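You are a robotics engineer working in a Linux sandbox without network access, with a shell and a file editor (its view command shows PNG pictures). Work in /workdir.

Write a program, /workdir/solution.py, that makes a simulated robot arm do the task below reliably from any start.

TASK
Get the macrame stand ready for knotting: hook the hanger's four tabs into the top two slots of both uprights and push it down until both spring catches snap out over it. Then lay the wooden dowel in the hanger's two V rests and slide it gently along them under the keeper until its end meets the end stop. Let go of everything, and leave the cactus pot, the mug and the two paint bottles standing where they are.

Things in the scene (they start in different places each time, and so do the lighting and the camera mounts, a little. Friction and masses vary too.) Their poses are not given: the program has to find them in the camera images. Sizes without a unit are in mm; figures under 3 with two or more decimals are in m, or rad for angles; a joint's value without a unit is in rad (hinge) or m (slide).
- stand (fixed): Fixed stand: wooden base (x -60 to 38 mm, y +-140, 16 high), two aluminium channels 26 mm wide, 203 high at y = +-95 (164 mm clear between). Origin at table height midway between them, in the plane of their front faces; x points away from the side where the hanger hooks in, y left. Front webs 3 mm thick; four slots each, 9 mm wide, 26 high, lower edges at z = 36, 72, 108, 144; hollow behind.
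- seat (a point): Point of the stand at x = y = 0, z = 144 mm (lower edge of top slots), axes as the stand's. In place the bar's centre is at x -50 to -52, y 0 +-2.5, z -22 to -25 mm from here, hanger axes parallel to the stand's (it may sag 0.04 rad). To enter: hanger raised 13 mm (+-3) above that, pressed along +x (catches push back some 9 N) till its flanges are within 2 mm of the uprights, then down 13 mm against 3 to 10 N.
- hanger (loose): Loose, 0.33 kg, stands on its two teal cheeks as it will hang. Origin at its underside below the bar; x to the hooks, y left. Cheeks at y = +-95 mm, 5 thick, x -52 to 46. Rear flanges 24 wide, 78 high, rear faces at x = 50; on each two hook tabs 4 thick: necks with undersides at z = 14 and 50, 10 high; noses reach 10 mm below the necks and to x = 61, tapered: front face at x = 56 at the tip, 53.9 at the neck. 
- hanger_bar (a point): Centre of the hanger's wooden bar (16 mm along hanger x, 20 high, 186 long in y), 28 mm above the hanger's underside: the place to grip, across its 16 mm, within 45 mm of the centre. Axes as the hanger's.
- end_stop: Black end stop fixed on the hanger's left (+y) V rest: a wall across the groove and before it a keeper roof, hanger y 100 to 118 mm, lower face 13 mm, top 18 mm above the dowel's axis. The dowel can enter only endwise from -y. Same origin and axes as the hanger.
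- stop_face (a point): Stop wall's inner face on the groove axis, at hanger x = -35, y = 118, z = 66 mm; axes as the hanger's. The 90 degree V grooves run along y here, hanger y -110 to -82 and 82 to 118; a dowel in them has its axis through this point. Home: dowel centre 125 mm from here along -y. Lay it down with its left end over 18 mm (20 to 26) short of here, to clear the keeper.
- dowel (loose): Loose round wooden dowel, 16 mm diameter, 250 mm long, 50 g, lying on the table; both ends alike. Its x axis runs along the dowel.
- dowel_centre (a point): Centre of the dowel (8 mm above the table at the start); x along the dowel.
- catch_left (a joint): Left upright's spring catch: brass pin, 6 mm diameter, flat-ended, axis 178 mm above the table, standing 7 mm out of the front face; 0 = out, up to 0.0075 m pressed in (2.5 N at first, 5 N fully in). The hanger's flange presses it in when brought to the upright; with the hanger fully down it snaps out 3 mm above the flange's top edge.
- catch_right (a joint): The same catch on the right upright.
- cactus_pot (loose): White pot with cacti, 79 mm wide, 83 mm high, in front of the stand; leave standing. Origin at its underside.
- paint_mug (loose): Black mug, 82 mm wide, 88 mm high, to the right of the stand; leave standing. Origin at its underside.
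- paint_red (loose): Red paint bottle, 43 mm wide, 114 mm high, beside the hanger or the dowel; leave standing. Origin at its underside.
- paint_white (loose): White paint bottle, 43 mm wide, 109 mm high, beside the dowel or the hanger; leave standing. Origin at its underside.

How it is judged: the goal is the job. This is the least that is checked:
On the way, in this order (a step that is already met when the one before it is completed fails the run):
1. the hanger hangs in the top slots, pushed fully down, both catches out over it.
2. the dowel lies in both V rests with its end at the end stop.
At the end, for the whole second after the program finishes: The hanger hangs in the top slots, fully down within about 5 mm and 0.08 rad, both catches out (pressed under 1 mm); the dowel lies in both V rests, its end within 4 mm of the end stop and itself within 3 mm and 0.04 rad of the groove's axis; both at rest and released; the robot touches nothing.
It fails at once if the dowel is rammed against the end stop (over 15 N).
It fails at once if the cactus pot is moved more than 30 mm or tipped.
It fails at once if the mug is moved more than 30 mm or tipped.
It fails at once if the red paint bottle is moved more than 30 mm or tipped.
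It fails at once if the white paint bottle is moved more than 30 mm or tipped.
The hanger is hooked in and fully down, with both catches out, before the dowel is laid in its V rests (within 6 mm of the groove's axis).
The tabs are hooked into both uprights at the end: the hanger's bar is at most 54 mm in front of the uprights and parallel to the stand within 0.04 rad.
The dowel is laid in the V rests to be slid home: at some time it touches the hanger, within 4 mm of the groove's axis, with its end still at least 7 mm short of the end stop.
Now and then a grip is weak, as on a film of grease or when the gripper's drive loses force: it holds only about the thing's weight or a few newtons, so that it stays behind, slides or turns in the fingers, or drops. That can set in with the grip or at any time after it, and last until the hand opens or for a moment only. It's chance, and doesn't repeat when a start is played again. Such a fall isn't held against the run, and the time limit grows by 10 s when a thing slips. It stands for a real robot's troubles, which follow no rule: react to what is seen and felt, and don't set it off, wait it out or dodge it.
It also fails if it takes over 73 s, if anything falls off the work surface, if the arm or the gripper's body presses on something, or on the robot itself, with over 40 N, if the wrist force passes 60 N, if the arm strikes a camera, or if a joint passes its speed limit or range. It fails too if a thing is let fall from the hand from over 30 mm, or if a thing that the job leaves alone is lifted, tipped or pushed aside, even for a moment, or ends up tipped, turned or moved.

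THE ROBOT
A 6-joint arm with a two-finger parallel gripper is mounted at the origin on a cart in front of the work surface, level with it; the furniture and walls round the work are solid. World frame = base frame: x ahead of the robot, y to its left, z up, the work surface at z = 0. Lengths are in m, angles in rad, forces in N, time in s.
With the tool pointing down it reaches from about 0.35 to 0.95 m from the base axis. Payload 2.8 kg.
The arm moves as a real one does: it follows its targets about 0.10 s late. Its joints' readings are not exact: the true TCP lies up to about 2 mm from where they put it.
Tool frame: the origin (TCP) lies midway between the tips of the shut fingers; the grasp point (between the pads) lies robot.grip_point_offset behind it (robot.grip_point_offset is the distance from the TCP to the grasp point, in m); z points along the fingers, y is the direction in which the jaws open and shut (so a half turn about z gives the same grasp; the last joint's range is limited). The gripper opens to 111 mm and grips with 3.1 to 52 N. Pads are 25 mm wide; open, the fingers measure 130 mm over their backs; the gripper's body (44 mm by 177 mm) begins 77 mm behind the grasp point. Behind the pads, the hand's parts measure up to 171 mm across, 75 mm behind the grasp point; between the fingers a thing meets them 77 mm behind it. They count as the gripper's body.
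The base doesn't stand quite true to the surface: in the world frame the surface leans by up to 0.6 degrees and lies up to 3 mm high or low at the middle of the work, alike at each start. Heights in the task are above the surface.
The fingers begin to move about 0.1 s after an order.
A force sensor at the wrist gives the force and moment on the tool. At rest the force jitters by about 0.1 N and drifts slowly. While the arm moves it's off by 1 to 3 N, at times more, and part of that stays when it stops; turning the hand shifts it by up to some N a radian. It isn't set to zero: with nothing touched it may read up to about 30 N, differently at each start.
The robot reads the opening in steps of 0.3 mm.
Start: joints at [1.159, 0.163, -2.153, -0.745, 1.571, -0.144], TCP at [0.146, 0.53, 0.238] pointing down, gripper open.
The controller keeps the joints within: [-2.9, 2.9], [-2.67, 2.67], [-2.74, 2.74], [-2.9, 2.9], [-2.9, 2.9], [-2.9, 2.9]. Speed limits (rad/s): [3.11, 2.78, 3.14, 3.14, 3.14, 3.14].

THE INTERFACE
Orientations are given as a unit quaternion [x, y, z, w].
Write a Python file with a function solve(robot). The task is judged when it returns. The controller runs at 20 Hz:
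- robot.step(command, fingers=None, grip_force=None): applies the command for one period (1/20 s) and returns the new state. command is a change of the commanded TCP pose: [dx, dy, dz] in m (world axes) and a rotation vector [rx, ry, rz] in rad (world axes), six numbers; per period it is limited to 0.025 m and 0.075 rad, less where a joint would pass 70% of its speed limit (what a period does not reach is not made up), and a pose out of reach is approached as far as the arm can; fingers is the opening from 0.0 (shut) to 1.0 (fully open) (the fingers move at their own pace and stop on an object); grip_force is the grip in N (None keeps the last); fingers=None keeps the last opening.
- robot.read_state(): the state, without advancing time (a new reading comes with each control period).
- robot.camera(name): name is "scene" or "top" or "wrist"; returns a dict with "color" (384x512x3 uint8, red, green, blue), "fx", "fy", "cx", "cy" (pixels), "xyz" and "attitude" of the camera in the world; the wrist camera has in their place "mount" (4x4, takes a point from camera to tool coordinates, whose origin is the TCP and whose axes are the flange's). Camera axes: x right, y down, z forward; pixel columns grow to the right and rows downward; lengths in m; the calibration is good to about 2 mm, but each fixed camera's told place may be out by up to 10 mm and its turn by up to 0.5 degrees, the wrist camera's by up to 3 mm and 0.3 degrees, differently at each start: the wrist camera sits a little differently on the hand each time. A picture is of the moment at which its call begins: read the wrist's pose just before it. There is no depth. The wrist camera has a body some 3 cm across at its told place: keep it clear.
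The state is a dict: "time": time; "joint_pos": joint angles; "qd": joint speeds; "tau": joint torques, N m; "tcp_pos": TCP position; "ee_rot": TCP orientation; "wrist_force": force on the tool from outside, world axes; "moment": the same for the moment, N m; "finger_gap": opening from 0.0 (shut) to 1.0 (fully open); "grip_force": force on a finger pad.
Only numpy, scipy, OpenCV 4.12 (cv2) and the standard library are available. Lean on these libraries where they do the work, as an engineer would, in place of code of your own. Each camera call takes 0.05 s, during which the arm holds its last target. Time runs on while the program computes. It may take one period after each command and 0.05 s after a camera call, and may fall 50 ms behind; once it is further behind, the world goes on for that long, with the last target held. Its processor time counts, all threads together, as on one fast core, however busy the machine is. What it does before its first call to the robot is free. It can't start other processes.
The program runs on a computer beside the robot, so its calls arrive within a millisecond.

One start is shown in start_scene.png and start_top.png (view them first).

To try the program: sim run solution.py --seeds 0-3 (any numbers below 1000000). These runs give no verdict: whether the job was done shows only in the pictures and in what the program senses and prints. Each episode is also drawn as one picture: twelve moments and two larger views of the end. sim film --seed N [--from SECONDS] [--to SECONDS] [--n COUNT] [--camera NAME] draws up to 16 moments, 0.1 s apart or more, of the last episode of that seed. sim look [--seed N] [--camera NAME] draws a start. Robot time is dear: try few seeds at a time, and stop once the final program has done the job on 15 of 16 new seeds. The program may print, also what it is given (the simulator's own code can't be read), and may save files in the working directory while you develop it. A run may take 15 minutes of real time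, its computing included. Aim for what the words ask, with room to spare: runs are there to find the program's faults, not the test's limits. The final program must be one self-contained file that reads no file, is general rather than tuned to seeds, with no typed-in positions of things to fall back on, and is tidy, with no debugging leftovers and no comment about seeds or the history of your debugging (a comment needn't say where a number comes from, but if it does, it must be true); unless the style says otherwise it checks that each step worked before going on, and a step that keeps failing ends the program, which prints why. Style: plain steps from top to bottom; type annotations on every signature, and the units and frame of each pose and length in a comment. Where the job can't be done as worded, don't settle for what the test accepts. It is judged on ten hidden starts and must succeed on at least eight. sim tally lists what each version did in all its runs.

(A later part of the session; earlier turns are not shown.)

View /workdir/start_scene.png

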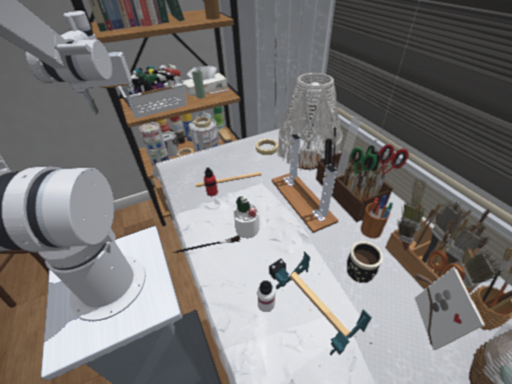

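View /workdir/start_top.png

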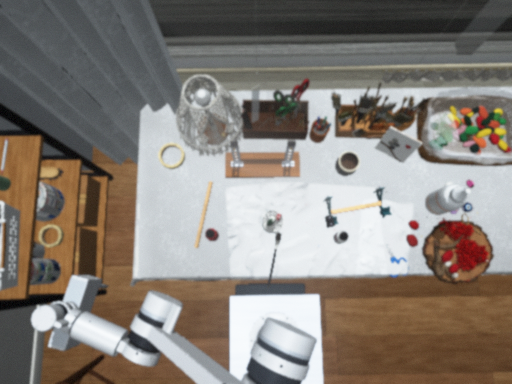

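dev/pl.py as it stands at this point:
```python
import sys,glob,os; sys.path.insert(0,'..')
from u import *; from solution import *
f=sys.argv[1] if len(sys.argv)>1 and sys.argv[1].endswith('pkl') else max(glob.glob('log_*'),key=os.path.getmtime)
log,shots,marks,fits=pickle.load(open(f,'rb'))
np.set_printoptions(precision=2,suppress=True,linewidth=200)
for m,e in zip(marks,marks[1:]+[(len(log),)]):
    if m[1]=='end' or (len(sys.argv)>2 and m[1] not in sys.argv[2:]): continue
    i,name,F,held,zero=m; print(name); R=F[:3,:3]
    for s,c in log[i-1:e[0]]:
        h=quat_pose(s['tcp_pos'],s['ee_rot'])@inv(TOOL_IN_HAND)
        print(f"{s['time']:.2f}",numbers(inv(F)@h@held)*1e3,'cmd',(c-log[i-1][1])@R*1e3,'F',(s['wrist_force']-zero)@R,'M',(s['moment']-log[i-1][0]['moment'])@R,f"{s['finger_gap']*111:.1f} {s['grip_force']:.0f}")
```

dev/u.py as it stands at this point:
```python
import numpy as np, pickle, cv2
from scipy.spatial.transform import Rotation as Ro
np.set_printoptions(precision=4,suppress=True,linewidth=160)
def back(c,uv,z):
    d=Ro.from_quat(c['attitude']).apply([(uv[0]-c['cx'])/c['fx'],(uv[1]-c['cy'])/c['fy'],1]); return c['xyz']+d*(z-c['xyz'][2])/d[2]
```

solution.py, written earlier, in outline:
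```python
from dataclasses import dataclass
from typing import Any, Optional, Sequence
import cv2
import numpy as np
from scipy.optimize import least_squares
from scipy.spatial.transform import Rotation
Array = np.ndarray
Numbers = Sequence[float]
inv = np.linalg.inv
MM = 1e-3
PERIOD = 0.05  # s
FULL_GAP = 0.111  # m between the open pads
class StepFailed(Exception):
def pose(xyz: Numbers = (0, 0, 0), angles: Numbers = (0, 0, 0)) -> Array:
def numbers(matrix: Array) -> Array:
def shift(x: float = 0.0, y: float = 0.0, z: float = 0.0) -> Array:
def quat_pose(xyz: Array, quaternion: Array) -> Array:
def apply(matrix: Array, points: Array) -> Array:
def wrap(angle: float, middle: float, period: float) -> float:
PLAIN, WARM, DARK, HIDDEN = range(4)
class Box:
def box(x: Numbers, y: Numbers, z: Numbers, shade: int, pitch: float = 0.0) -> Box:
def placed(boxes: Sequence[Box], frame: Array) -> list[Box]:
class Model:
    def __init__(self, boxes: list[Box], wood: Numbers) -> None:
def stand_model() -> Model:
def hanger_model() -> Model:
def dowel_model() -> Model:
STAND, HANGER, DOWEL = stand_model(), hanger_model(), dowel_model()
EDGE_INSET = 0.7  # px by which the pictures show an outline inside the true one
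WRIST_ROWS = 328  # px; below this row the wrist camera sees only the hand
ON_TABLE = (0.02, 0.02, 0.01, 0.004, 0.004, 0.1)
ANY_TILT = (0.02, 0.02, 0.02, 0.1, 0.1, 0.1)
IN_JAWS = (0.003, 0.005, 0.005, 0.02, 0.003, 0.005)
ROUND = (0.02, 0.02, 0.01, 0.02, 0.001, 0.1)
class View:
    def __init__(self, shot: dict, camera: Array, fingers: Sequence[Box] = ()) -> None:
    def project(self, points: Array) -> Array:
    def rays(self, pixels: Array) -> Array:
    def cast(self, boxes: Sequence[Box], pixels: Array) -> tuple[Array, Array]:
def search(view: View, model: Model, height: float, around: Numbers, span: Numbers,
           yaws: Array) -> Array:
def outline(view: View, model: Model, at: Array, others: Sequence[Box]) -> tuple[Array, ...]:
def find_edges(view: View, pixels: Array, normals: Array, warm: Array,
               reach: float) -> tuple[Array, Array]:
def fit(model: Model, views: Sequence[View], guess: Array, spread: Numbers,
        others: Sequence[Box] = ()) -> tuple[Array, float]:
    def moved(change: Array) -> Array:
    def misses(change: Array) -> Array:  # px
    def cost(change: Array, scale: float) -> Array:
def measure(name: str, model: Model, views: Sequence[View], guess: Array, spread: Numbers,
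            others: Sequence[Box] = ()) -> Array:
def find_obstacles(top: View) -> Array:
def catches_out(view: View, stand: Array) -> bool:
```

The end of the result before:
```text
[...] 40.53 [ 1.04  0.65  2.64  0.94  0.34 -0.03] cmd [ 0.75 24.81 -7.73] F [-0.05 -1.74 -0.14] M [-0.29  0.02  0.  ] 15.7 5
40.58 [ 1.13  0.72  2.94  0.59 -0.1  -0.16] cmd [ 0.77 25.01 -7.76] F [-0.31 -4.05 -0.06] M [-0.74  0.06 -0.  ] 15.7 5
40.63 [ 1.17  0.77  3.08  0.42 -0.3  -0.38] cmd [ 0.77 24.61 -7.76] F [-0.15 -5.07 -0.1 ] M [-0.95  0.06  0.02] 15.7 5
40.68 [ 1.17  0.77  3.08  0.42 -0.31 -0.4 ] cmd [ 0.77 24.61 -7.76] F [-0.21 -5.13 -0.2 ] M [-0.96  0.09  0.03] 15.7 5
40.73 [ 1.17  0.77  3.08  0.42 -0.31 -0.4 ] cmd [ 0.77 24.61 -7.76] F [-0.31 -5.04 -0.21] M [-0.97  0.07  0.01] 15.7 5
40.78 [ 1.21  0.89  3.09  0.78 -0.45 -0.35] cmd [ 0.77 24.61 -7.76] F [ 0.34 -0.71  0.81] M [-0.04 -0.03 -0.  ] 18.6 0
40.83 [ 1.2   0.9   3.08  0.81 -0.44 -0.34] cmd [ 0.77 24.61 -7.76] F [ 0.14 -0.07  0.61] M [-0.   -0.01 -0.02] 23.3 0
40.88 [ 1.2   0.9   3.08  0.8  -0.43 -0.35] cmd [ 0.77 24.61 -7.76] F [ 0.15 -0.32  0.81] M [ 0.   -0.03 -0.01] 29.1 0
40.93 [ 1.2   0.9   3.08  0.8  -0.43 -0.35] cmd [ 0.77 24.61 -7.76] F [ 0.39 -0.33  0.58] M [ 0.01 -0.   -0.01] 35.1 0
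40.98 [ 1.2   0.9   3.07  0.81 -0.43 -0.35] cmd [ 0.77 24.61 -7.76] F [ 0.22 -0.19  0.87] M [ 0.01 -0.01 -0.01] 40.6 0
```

View /workdir/pics/film_7_3.png

```bash
cd /workdir/dev; python3 pl.py log_7532*.pkl | awk 'NR%4==0' | cut -c1-170 | head -60; cat > kin.py <<'E'
import sys,glob; sys.path.insert(0,'..')
from u import *; from solution import *
L=[s for f in glob.glob('log_*') for s,c in pickle.load(open(f,'rb'))[0]][::7]+[s for (s,) in pickle.load(open('p1.pkl','rb'))[1]][::2]
Q=np.array([s['joint_pos'] for s in L]); P=np.array([s['tcp_pos'] for s in L]); R=Ro.from_quat([s['ee_rot'] for s in L])
def fk(x,Q):
    w=x[:18].reshape(6,3); w=w/np.linalg.norm(w,axis=1,keepdims=True); p=x[18:36].reshape(6,3); pos=np.tile(x[36:39],(len(Q),1)); r=Ro.from_rotvec(np.tile(x[39:42],(len(Q),1)))
    for j in range(5,-1,-1):
        t=Ro.from_rotvec((Q[:,j]-Q0[j])[:,None]*w[j]); pos=t.apply(pos-p[j])+p[j]; r=t*r
    return pos,r
Q0=np.array([0,0,-np.pi/2,0,np.pi/2,0])
x0=np.r_[0,0,1,0,1,0,0,-1,0,0,-1,0,1,0,0,0,0,-1, 0,0,0,0,0,.2,0,0,.6,.3,0,.6,.5,0,.6,.5,0,.4, .5,0,.3,np.pi,0,0]
best=None
for s3 in(1,-1):
 for s4 in (1,-1):
  for s5 in (1,-1):
    x=x0.copy(); x[7]*=s3; x[10]*=s4; x[12]*=s5
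    def res(y):
        p,r=fk(y,Q); return np.r_[(p-P).ravel(),.3*(r*R.inv()).as_rotvec().ravel(),1e-4*(y-x)]
    o=least_squares(res,x,max_nfev=30)
    if best is None or o.cost<best.cost: best=o
print(best.cost,np.abs(best.fun).max()); print(best.x.reshape(-1,3)); np.save('kin.npy',best.x)
E
OMP_NUM_THREADS=2 python3 kin.py
```

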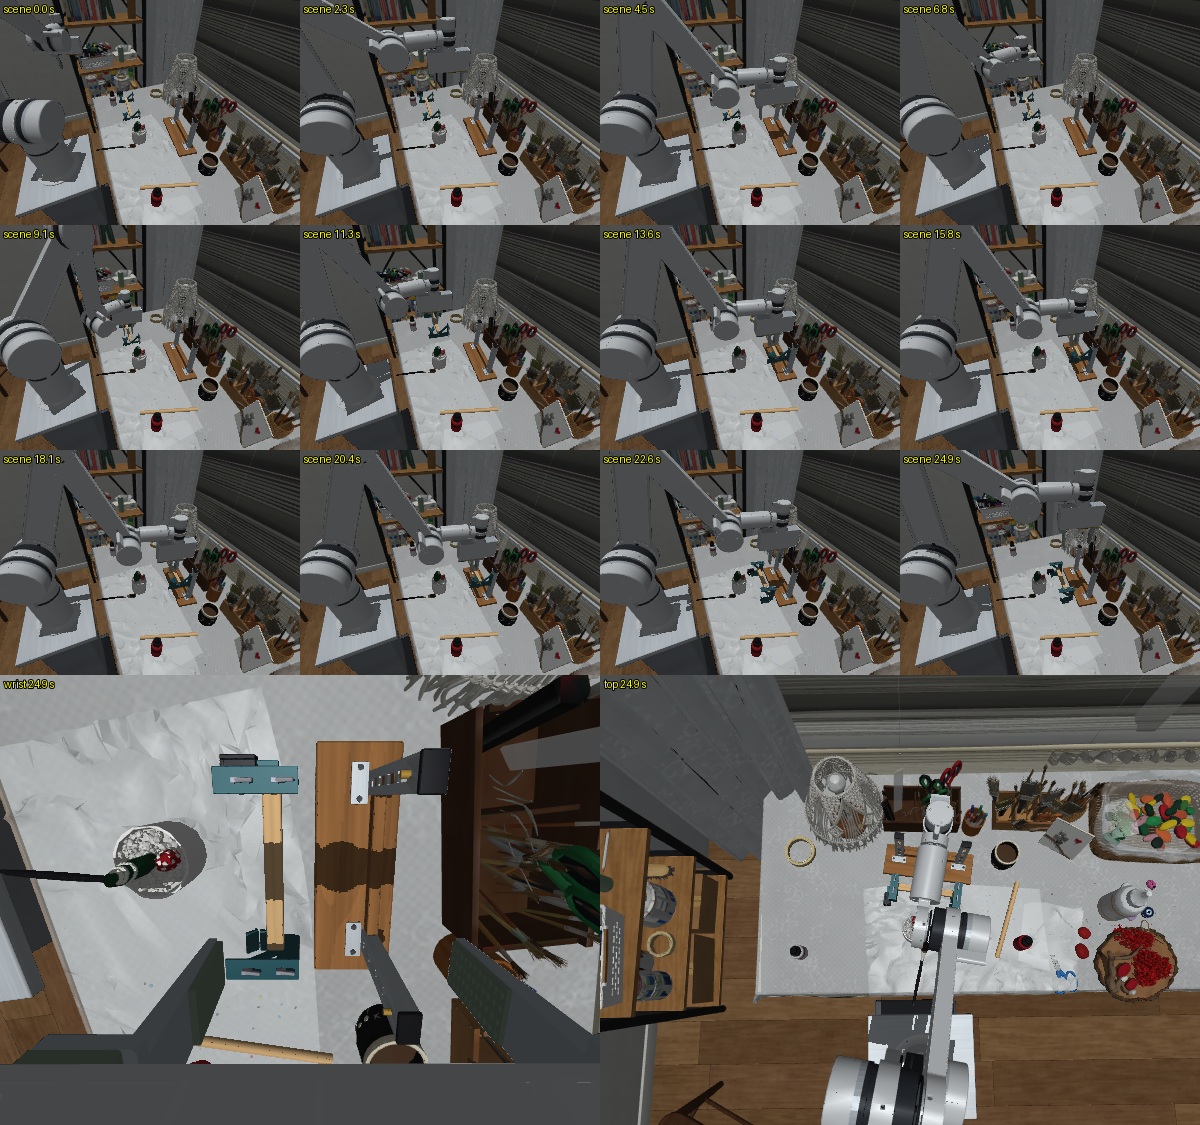

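```text
13.21 [-24.07   0.61   0.22   1.11   0.66   0.63] cmd [ 1.2  -0.19  0.15] F [-0.61  0.3  -0.22] M [ 0.    0.03 -0.  ] 15.7 52
13.41 [-20.24   0.46   2.85   0.8   -6.26   0.67] cmd [ 3.6  -0.53 -0.54] F [ 0.13 -0.32 -0.01] M [0.01 0.01 0.  ] 15.7 52
13.61 [-15.93  -0.4    4.38   0.6  -11.37  -1.23] cmd [ 6.   -0.58 -2.89] F [ 0.3  -0.1   0.15] M [ 0.01 -0.04  0.01] 15.7 52
13.81 [-15.88  -0.72  -2.22   0.24   4.9   -1.35] cmd [ 8.4  -0.33 -3.96] F [-0.2  -0.5   0.22] M [ 0.   -0.01 -0.01] 15.7 52
14.01 [-13.94  -0.91  -2.46  -0.15   5.88  -1.36] cmd [10.8   0.14 -2.29] F [-0.02 -0.01  0.28] M [ 0.02 -0.02 -0.  ] 15.7 52
14.21 [-11.59  -1.01  -0.94  -0.31   2.74  -2.01] cmd [13.2   0.69 -1.14] F [-0.12 -0.11  0.13] M [ 0.01 -0.01  0.01] 15.7 52
probe
14.51 [-8.54  0.22  0.17 -0.43  0.75  0.38] cmd [0.21 0.34 0.75] F [-0.17  0.2  -0.12] M [-0.02  0.03 -0.  ] 15.7 52
14.71 [-9.02  1.32 -0.23 -0.35  2.89  2.28] cmd [ 0.34 -0.17  1.75] F [-0.27  0.05 -0.16] M [-0.01  0.02 -0.  ] 15.7 52
14.91 [-9.08  1.32 -0.29 -0.35  3.16  2.28] cmd [ 0.65 -0.97  2.75] F [-0.19  0.03  0.02] M [-0.01  0.   -0.01] 15.7 52
15.11 [-8.81  1.31  0.59 -0.41  1.63  2.28] cmd [ 0.97 -1.78  3.75] F [0.02 0.1  0.11] M [-0.    0.03 -0.01] 15.7 52
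15.31 [-8.12  1.31  3.46 -0.56 -2.77  2.21] cmd [ 0.94 -2.59  4.75] F [-2.53 -0.08 -1.44] M [ 0.14  0.45 -0.24] 15.7 52
15.51 [-8.37  0.35  4.79  0.75 -2.24  0.66] cmd [ 0.83 -3.36  5.75] F [ 0.27  0.17 -0.18] M [0.02 0.05 0.  ] 15.7 52
15.71 [-8.18 -1.33  5.97  0.82 -1.24 -2.04] cmd [ 0.85 -3.08  6.75] F [ 0.39 -0.11  0.  ] M [-0.01  0.06 -0.01] 15.7 52
15.91 [-8.19 -1.34  6.27  0.85 -0.7  -2.08] cmd [ 0.67 -2.28  5.75] F [-0.44  0.15 -0.54] M [ 0.01  0.2  -0.04] 15.7 52
16.11 [-8.18 -1.34  6.28  0.84 -0.71 -2.08] cmd [ 0.49 -1.48  4.75] F [-0.72 -0.04 -0.51] M [ 0.01  0.22 -0.01] 15.7 52
16.31 [-8.21 -1.35  6.11  0.85 -0.46 -2.08] cmd [ 0.3  -0.68  3.75] F [0.24 0.01 0.77] M [-0.04  0.05 -0.03] 15.7 52
16.51 [-8.12 -0.74  4.06 -0.8   0.24 -0.36] cmd [ 0.09 -0.02  3.06] F [-3.18 -1.53  1.11] M [-0.25  0.44 -0.19] 15.7 52
16.71 [-7.57  1.3   2.71 -0.97 -1.53  1.8 ] cmd [-0.27  0.98  0.91] F [-5.   -2.5   2.32] M [-0.34  0.69 -0.13] 15.7 52
16.91 [-7.2   1.82  1.73 -0.92 -2.35  2.28] cmd [-0.86 -0.27  0.08] F [-5.2  -0.43  2.43] M [-0.12  0.7  -0.06] 15.7 52
17.11 [-6.95  1.82  1.71 -0.95 -3.26  2.29] cmd [-1.89 -1.27 -0.87] F [-5.26 -0.35  1.86] M [-0.08  0.76 -0.05] 15.7 52
17.31 [-8.48  1.88  0.63 -0.83 -1.31  2.27] cmd [-2.79 -2.27 -1.62] F [-0.25  0.08  0.51] M [-0.05  0.09 -0.06] 15.7 52
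17.51 [-10.83   1.39  -1.22  -0.6    3.26   1.81] cmd [-2.32 -3.27 -1.41] F [ 0.2   0.01 -0.13] M [-0.01  0.02 -0.01] 15.7 52
17.71 [-10.58  -1.42  -1.25   0.65   3.31  -2.  ] cmd [-1.16 -4.27 -0.58] F [0.35 0.57 0.7 ] M [0.01 0.01 0.  ] 15.7 52
17.91 [-10.42  -2.74  -1.24   2.04   3.24  -2.07] cmd [-0.15 -5.27  0.25] F [-1.    2.88  0.73] M [0.39 0.16 0.04] 15.7 52
18.11 [-10.41  -2.83  -1.25   2.37   3.23  -1.57] cmd [ 0.69 -4.02  0.81] F [-1.24  3.66  1.07] M [0.57 0.22 0.03] 15.7 52
18.31 [-9.91 -2.84 -0.92  2.36  2.39 -1.51] cmd [ 1.8  -3.02  1.56] F [-1.25  4.   -0.4 ] M [0.64 0.37 0.14] 15.7 52
18.51 [-8.36 -2.77  0.14  2.64 -0.32 -2.39] cmd [ 2.   -2.02  1.66] F [-4.93  8.25 -3.44] M [1.62 1.05 0.24] 15.7 52
18.71 [-8.26 -2.73  0.29 -0.67 -0.6  -2.53] cmd [ 1.79 -1.02  1.47] F [-2.69  3.58 -2.4 ] M [0.8  0.57 0.12] 15.7 52
18.91 [-7.67 -1.9   0.87 -5.47 -1.93 -0.72] cmd [ 1.35 -0.02  1.05] F [-4.6  -2.61 -0.2 ] M [-0.41  0.78 -0.15] 15.7 52
19.11 [-7.71 -1.46  0.87 -5.48 -1.92  0.05] cmd [0.65 0.98 0.45] F [-4.88 -2.7  -0.08] M [-0.39  0.77 -0.16] 15.7 52
19.31 [-7.71 -0.81  0.87 -3.77 -2.    0.45] cmd [-0.08  1.98 -0.15] F [-4.73 -2.8  -0.06] M [-0.46  0.77 -0.16] 15.7 52
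19.41 [-7.71 -0.32  0.87 -2.43 -2.06  0.67] cmd [0. 0. 0.] F [-4.92 -2.86  0.21] M [0. 0. 0.] 15.7 52
19.61 [-7.95  0.83 -0.02  0.89 -0.73  0.47] cmd [ 1.4  -0.04 -0.45] F [-3.36 -1.11  1.97] M [ 0.26 -0.33 -0.05] 15.7 52
19.81 [-6.89  1.7  -0.73  2.15 -0.48  1.01] cmd [ 2.8  -0.84 -0.13] F [-5.85 -3.12  0.56] M [-0.05  0.22 -0.08] 15.7 52
20.01 [-5.5   1.73 -0.34  2.32 -1.65  1.14] cmd [ 4.2  -1.85  0.22] F [-6.52  0.02 -2.3 ] M [0.46 0.36 0.1 ] 15.7 52
20.21 [-4.37  1.7  -0.26  2.43 -0.22  1.15] cmd [ 5.6  -2.87  0.4 ] F [-7.51  0.25 -2.8 ] M [0.56 0.5  0.13] 15.7 52
20.41 [-3.18  1.67 -0.24  2.5   0.37  1.17] cmd [ 7.   -3.86  0.55] F [-8.44  1.1  -2.88] M [0.7  0.63 0.17] 15.7 52
20.61 [-1.98  1.64 -0.25  2.56  0.56  1.19] cmd [ 8.4  -4.84  0.68] F [-8.85  1.86 -2.56] M [0.79 0.74 0.18] 15.7 52
20.81 [-1.06  1.73 -0.43  2.94  1.18  1.13] cmd [ 9.8  -5.78  0.82] F [-14.64   6.19   0.01] M [ 1.63  1.54 -0.1 ] 15.7 52
21.01 [-0.95  1.75 -0.58  3.    1.85  1.12] cmd [ 8.91 -5.88  0.09] F [-26.28   7.01  10.32] M [ 1.8   3.68 -0.2 ] 15.7 52
21.21 [-1.    1.34 -1.08  1.42  2.5   1.08] cmd [ 7.55 -5.56 -1.51] F [-15.99   5.97   4.69] M [ 1.53  1.72 -0.19] 15.7 52
21.41 [-1.03  1.25 -1.73  0.93  0.18  0.42] cmd [ 6.75 -5.27 -1.51] F [-25.66   6.74  11.31] M [1.8  3.68 0.05] 15.7 52
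5.61404062297069e-10 1.8168999916361756e-05
[[ 0.     -0.      1.    ]
 [-0.      1.      0.    ]
 [ 0.     -1.     -0.    ]
 [-0.      1.      0.    ]
 [ 1.      0.      0.    ]
 [-0.      0.     -1.    ]
 [-0.      0.     -0.    ]
 [ 0.     -0.      0.2974]
 [ 0.      0.      0.7136]
 [ 0.3506  0.      0.7136]
 [ 0.5     0.0791  0.7136]
 [ 0.5698  0.0791  0.4   ]
 [ 0.5698  0.0791  0.4817]
 [ 3.1416 -0.     -0.    ]]
```

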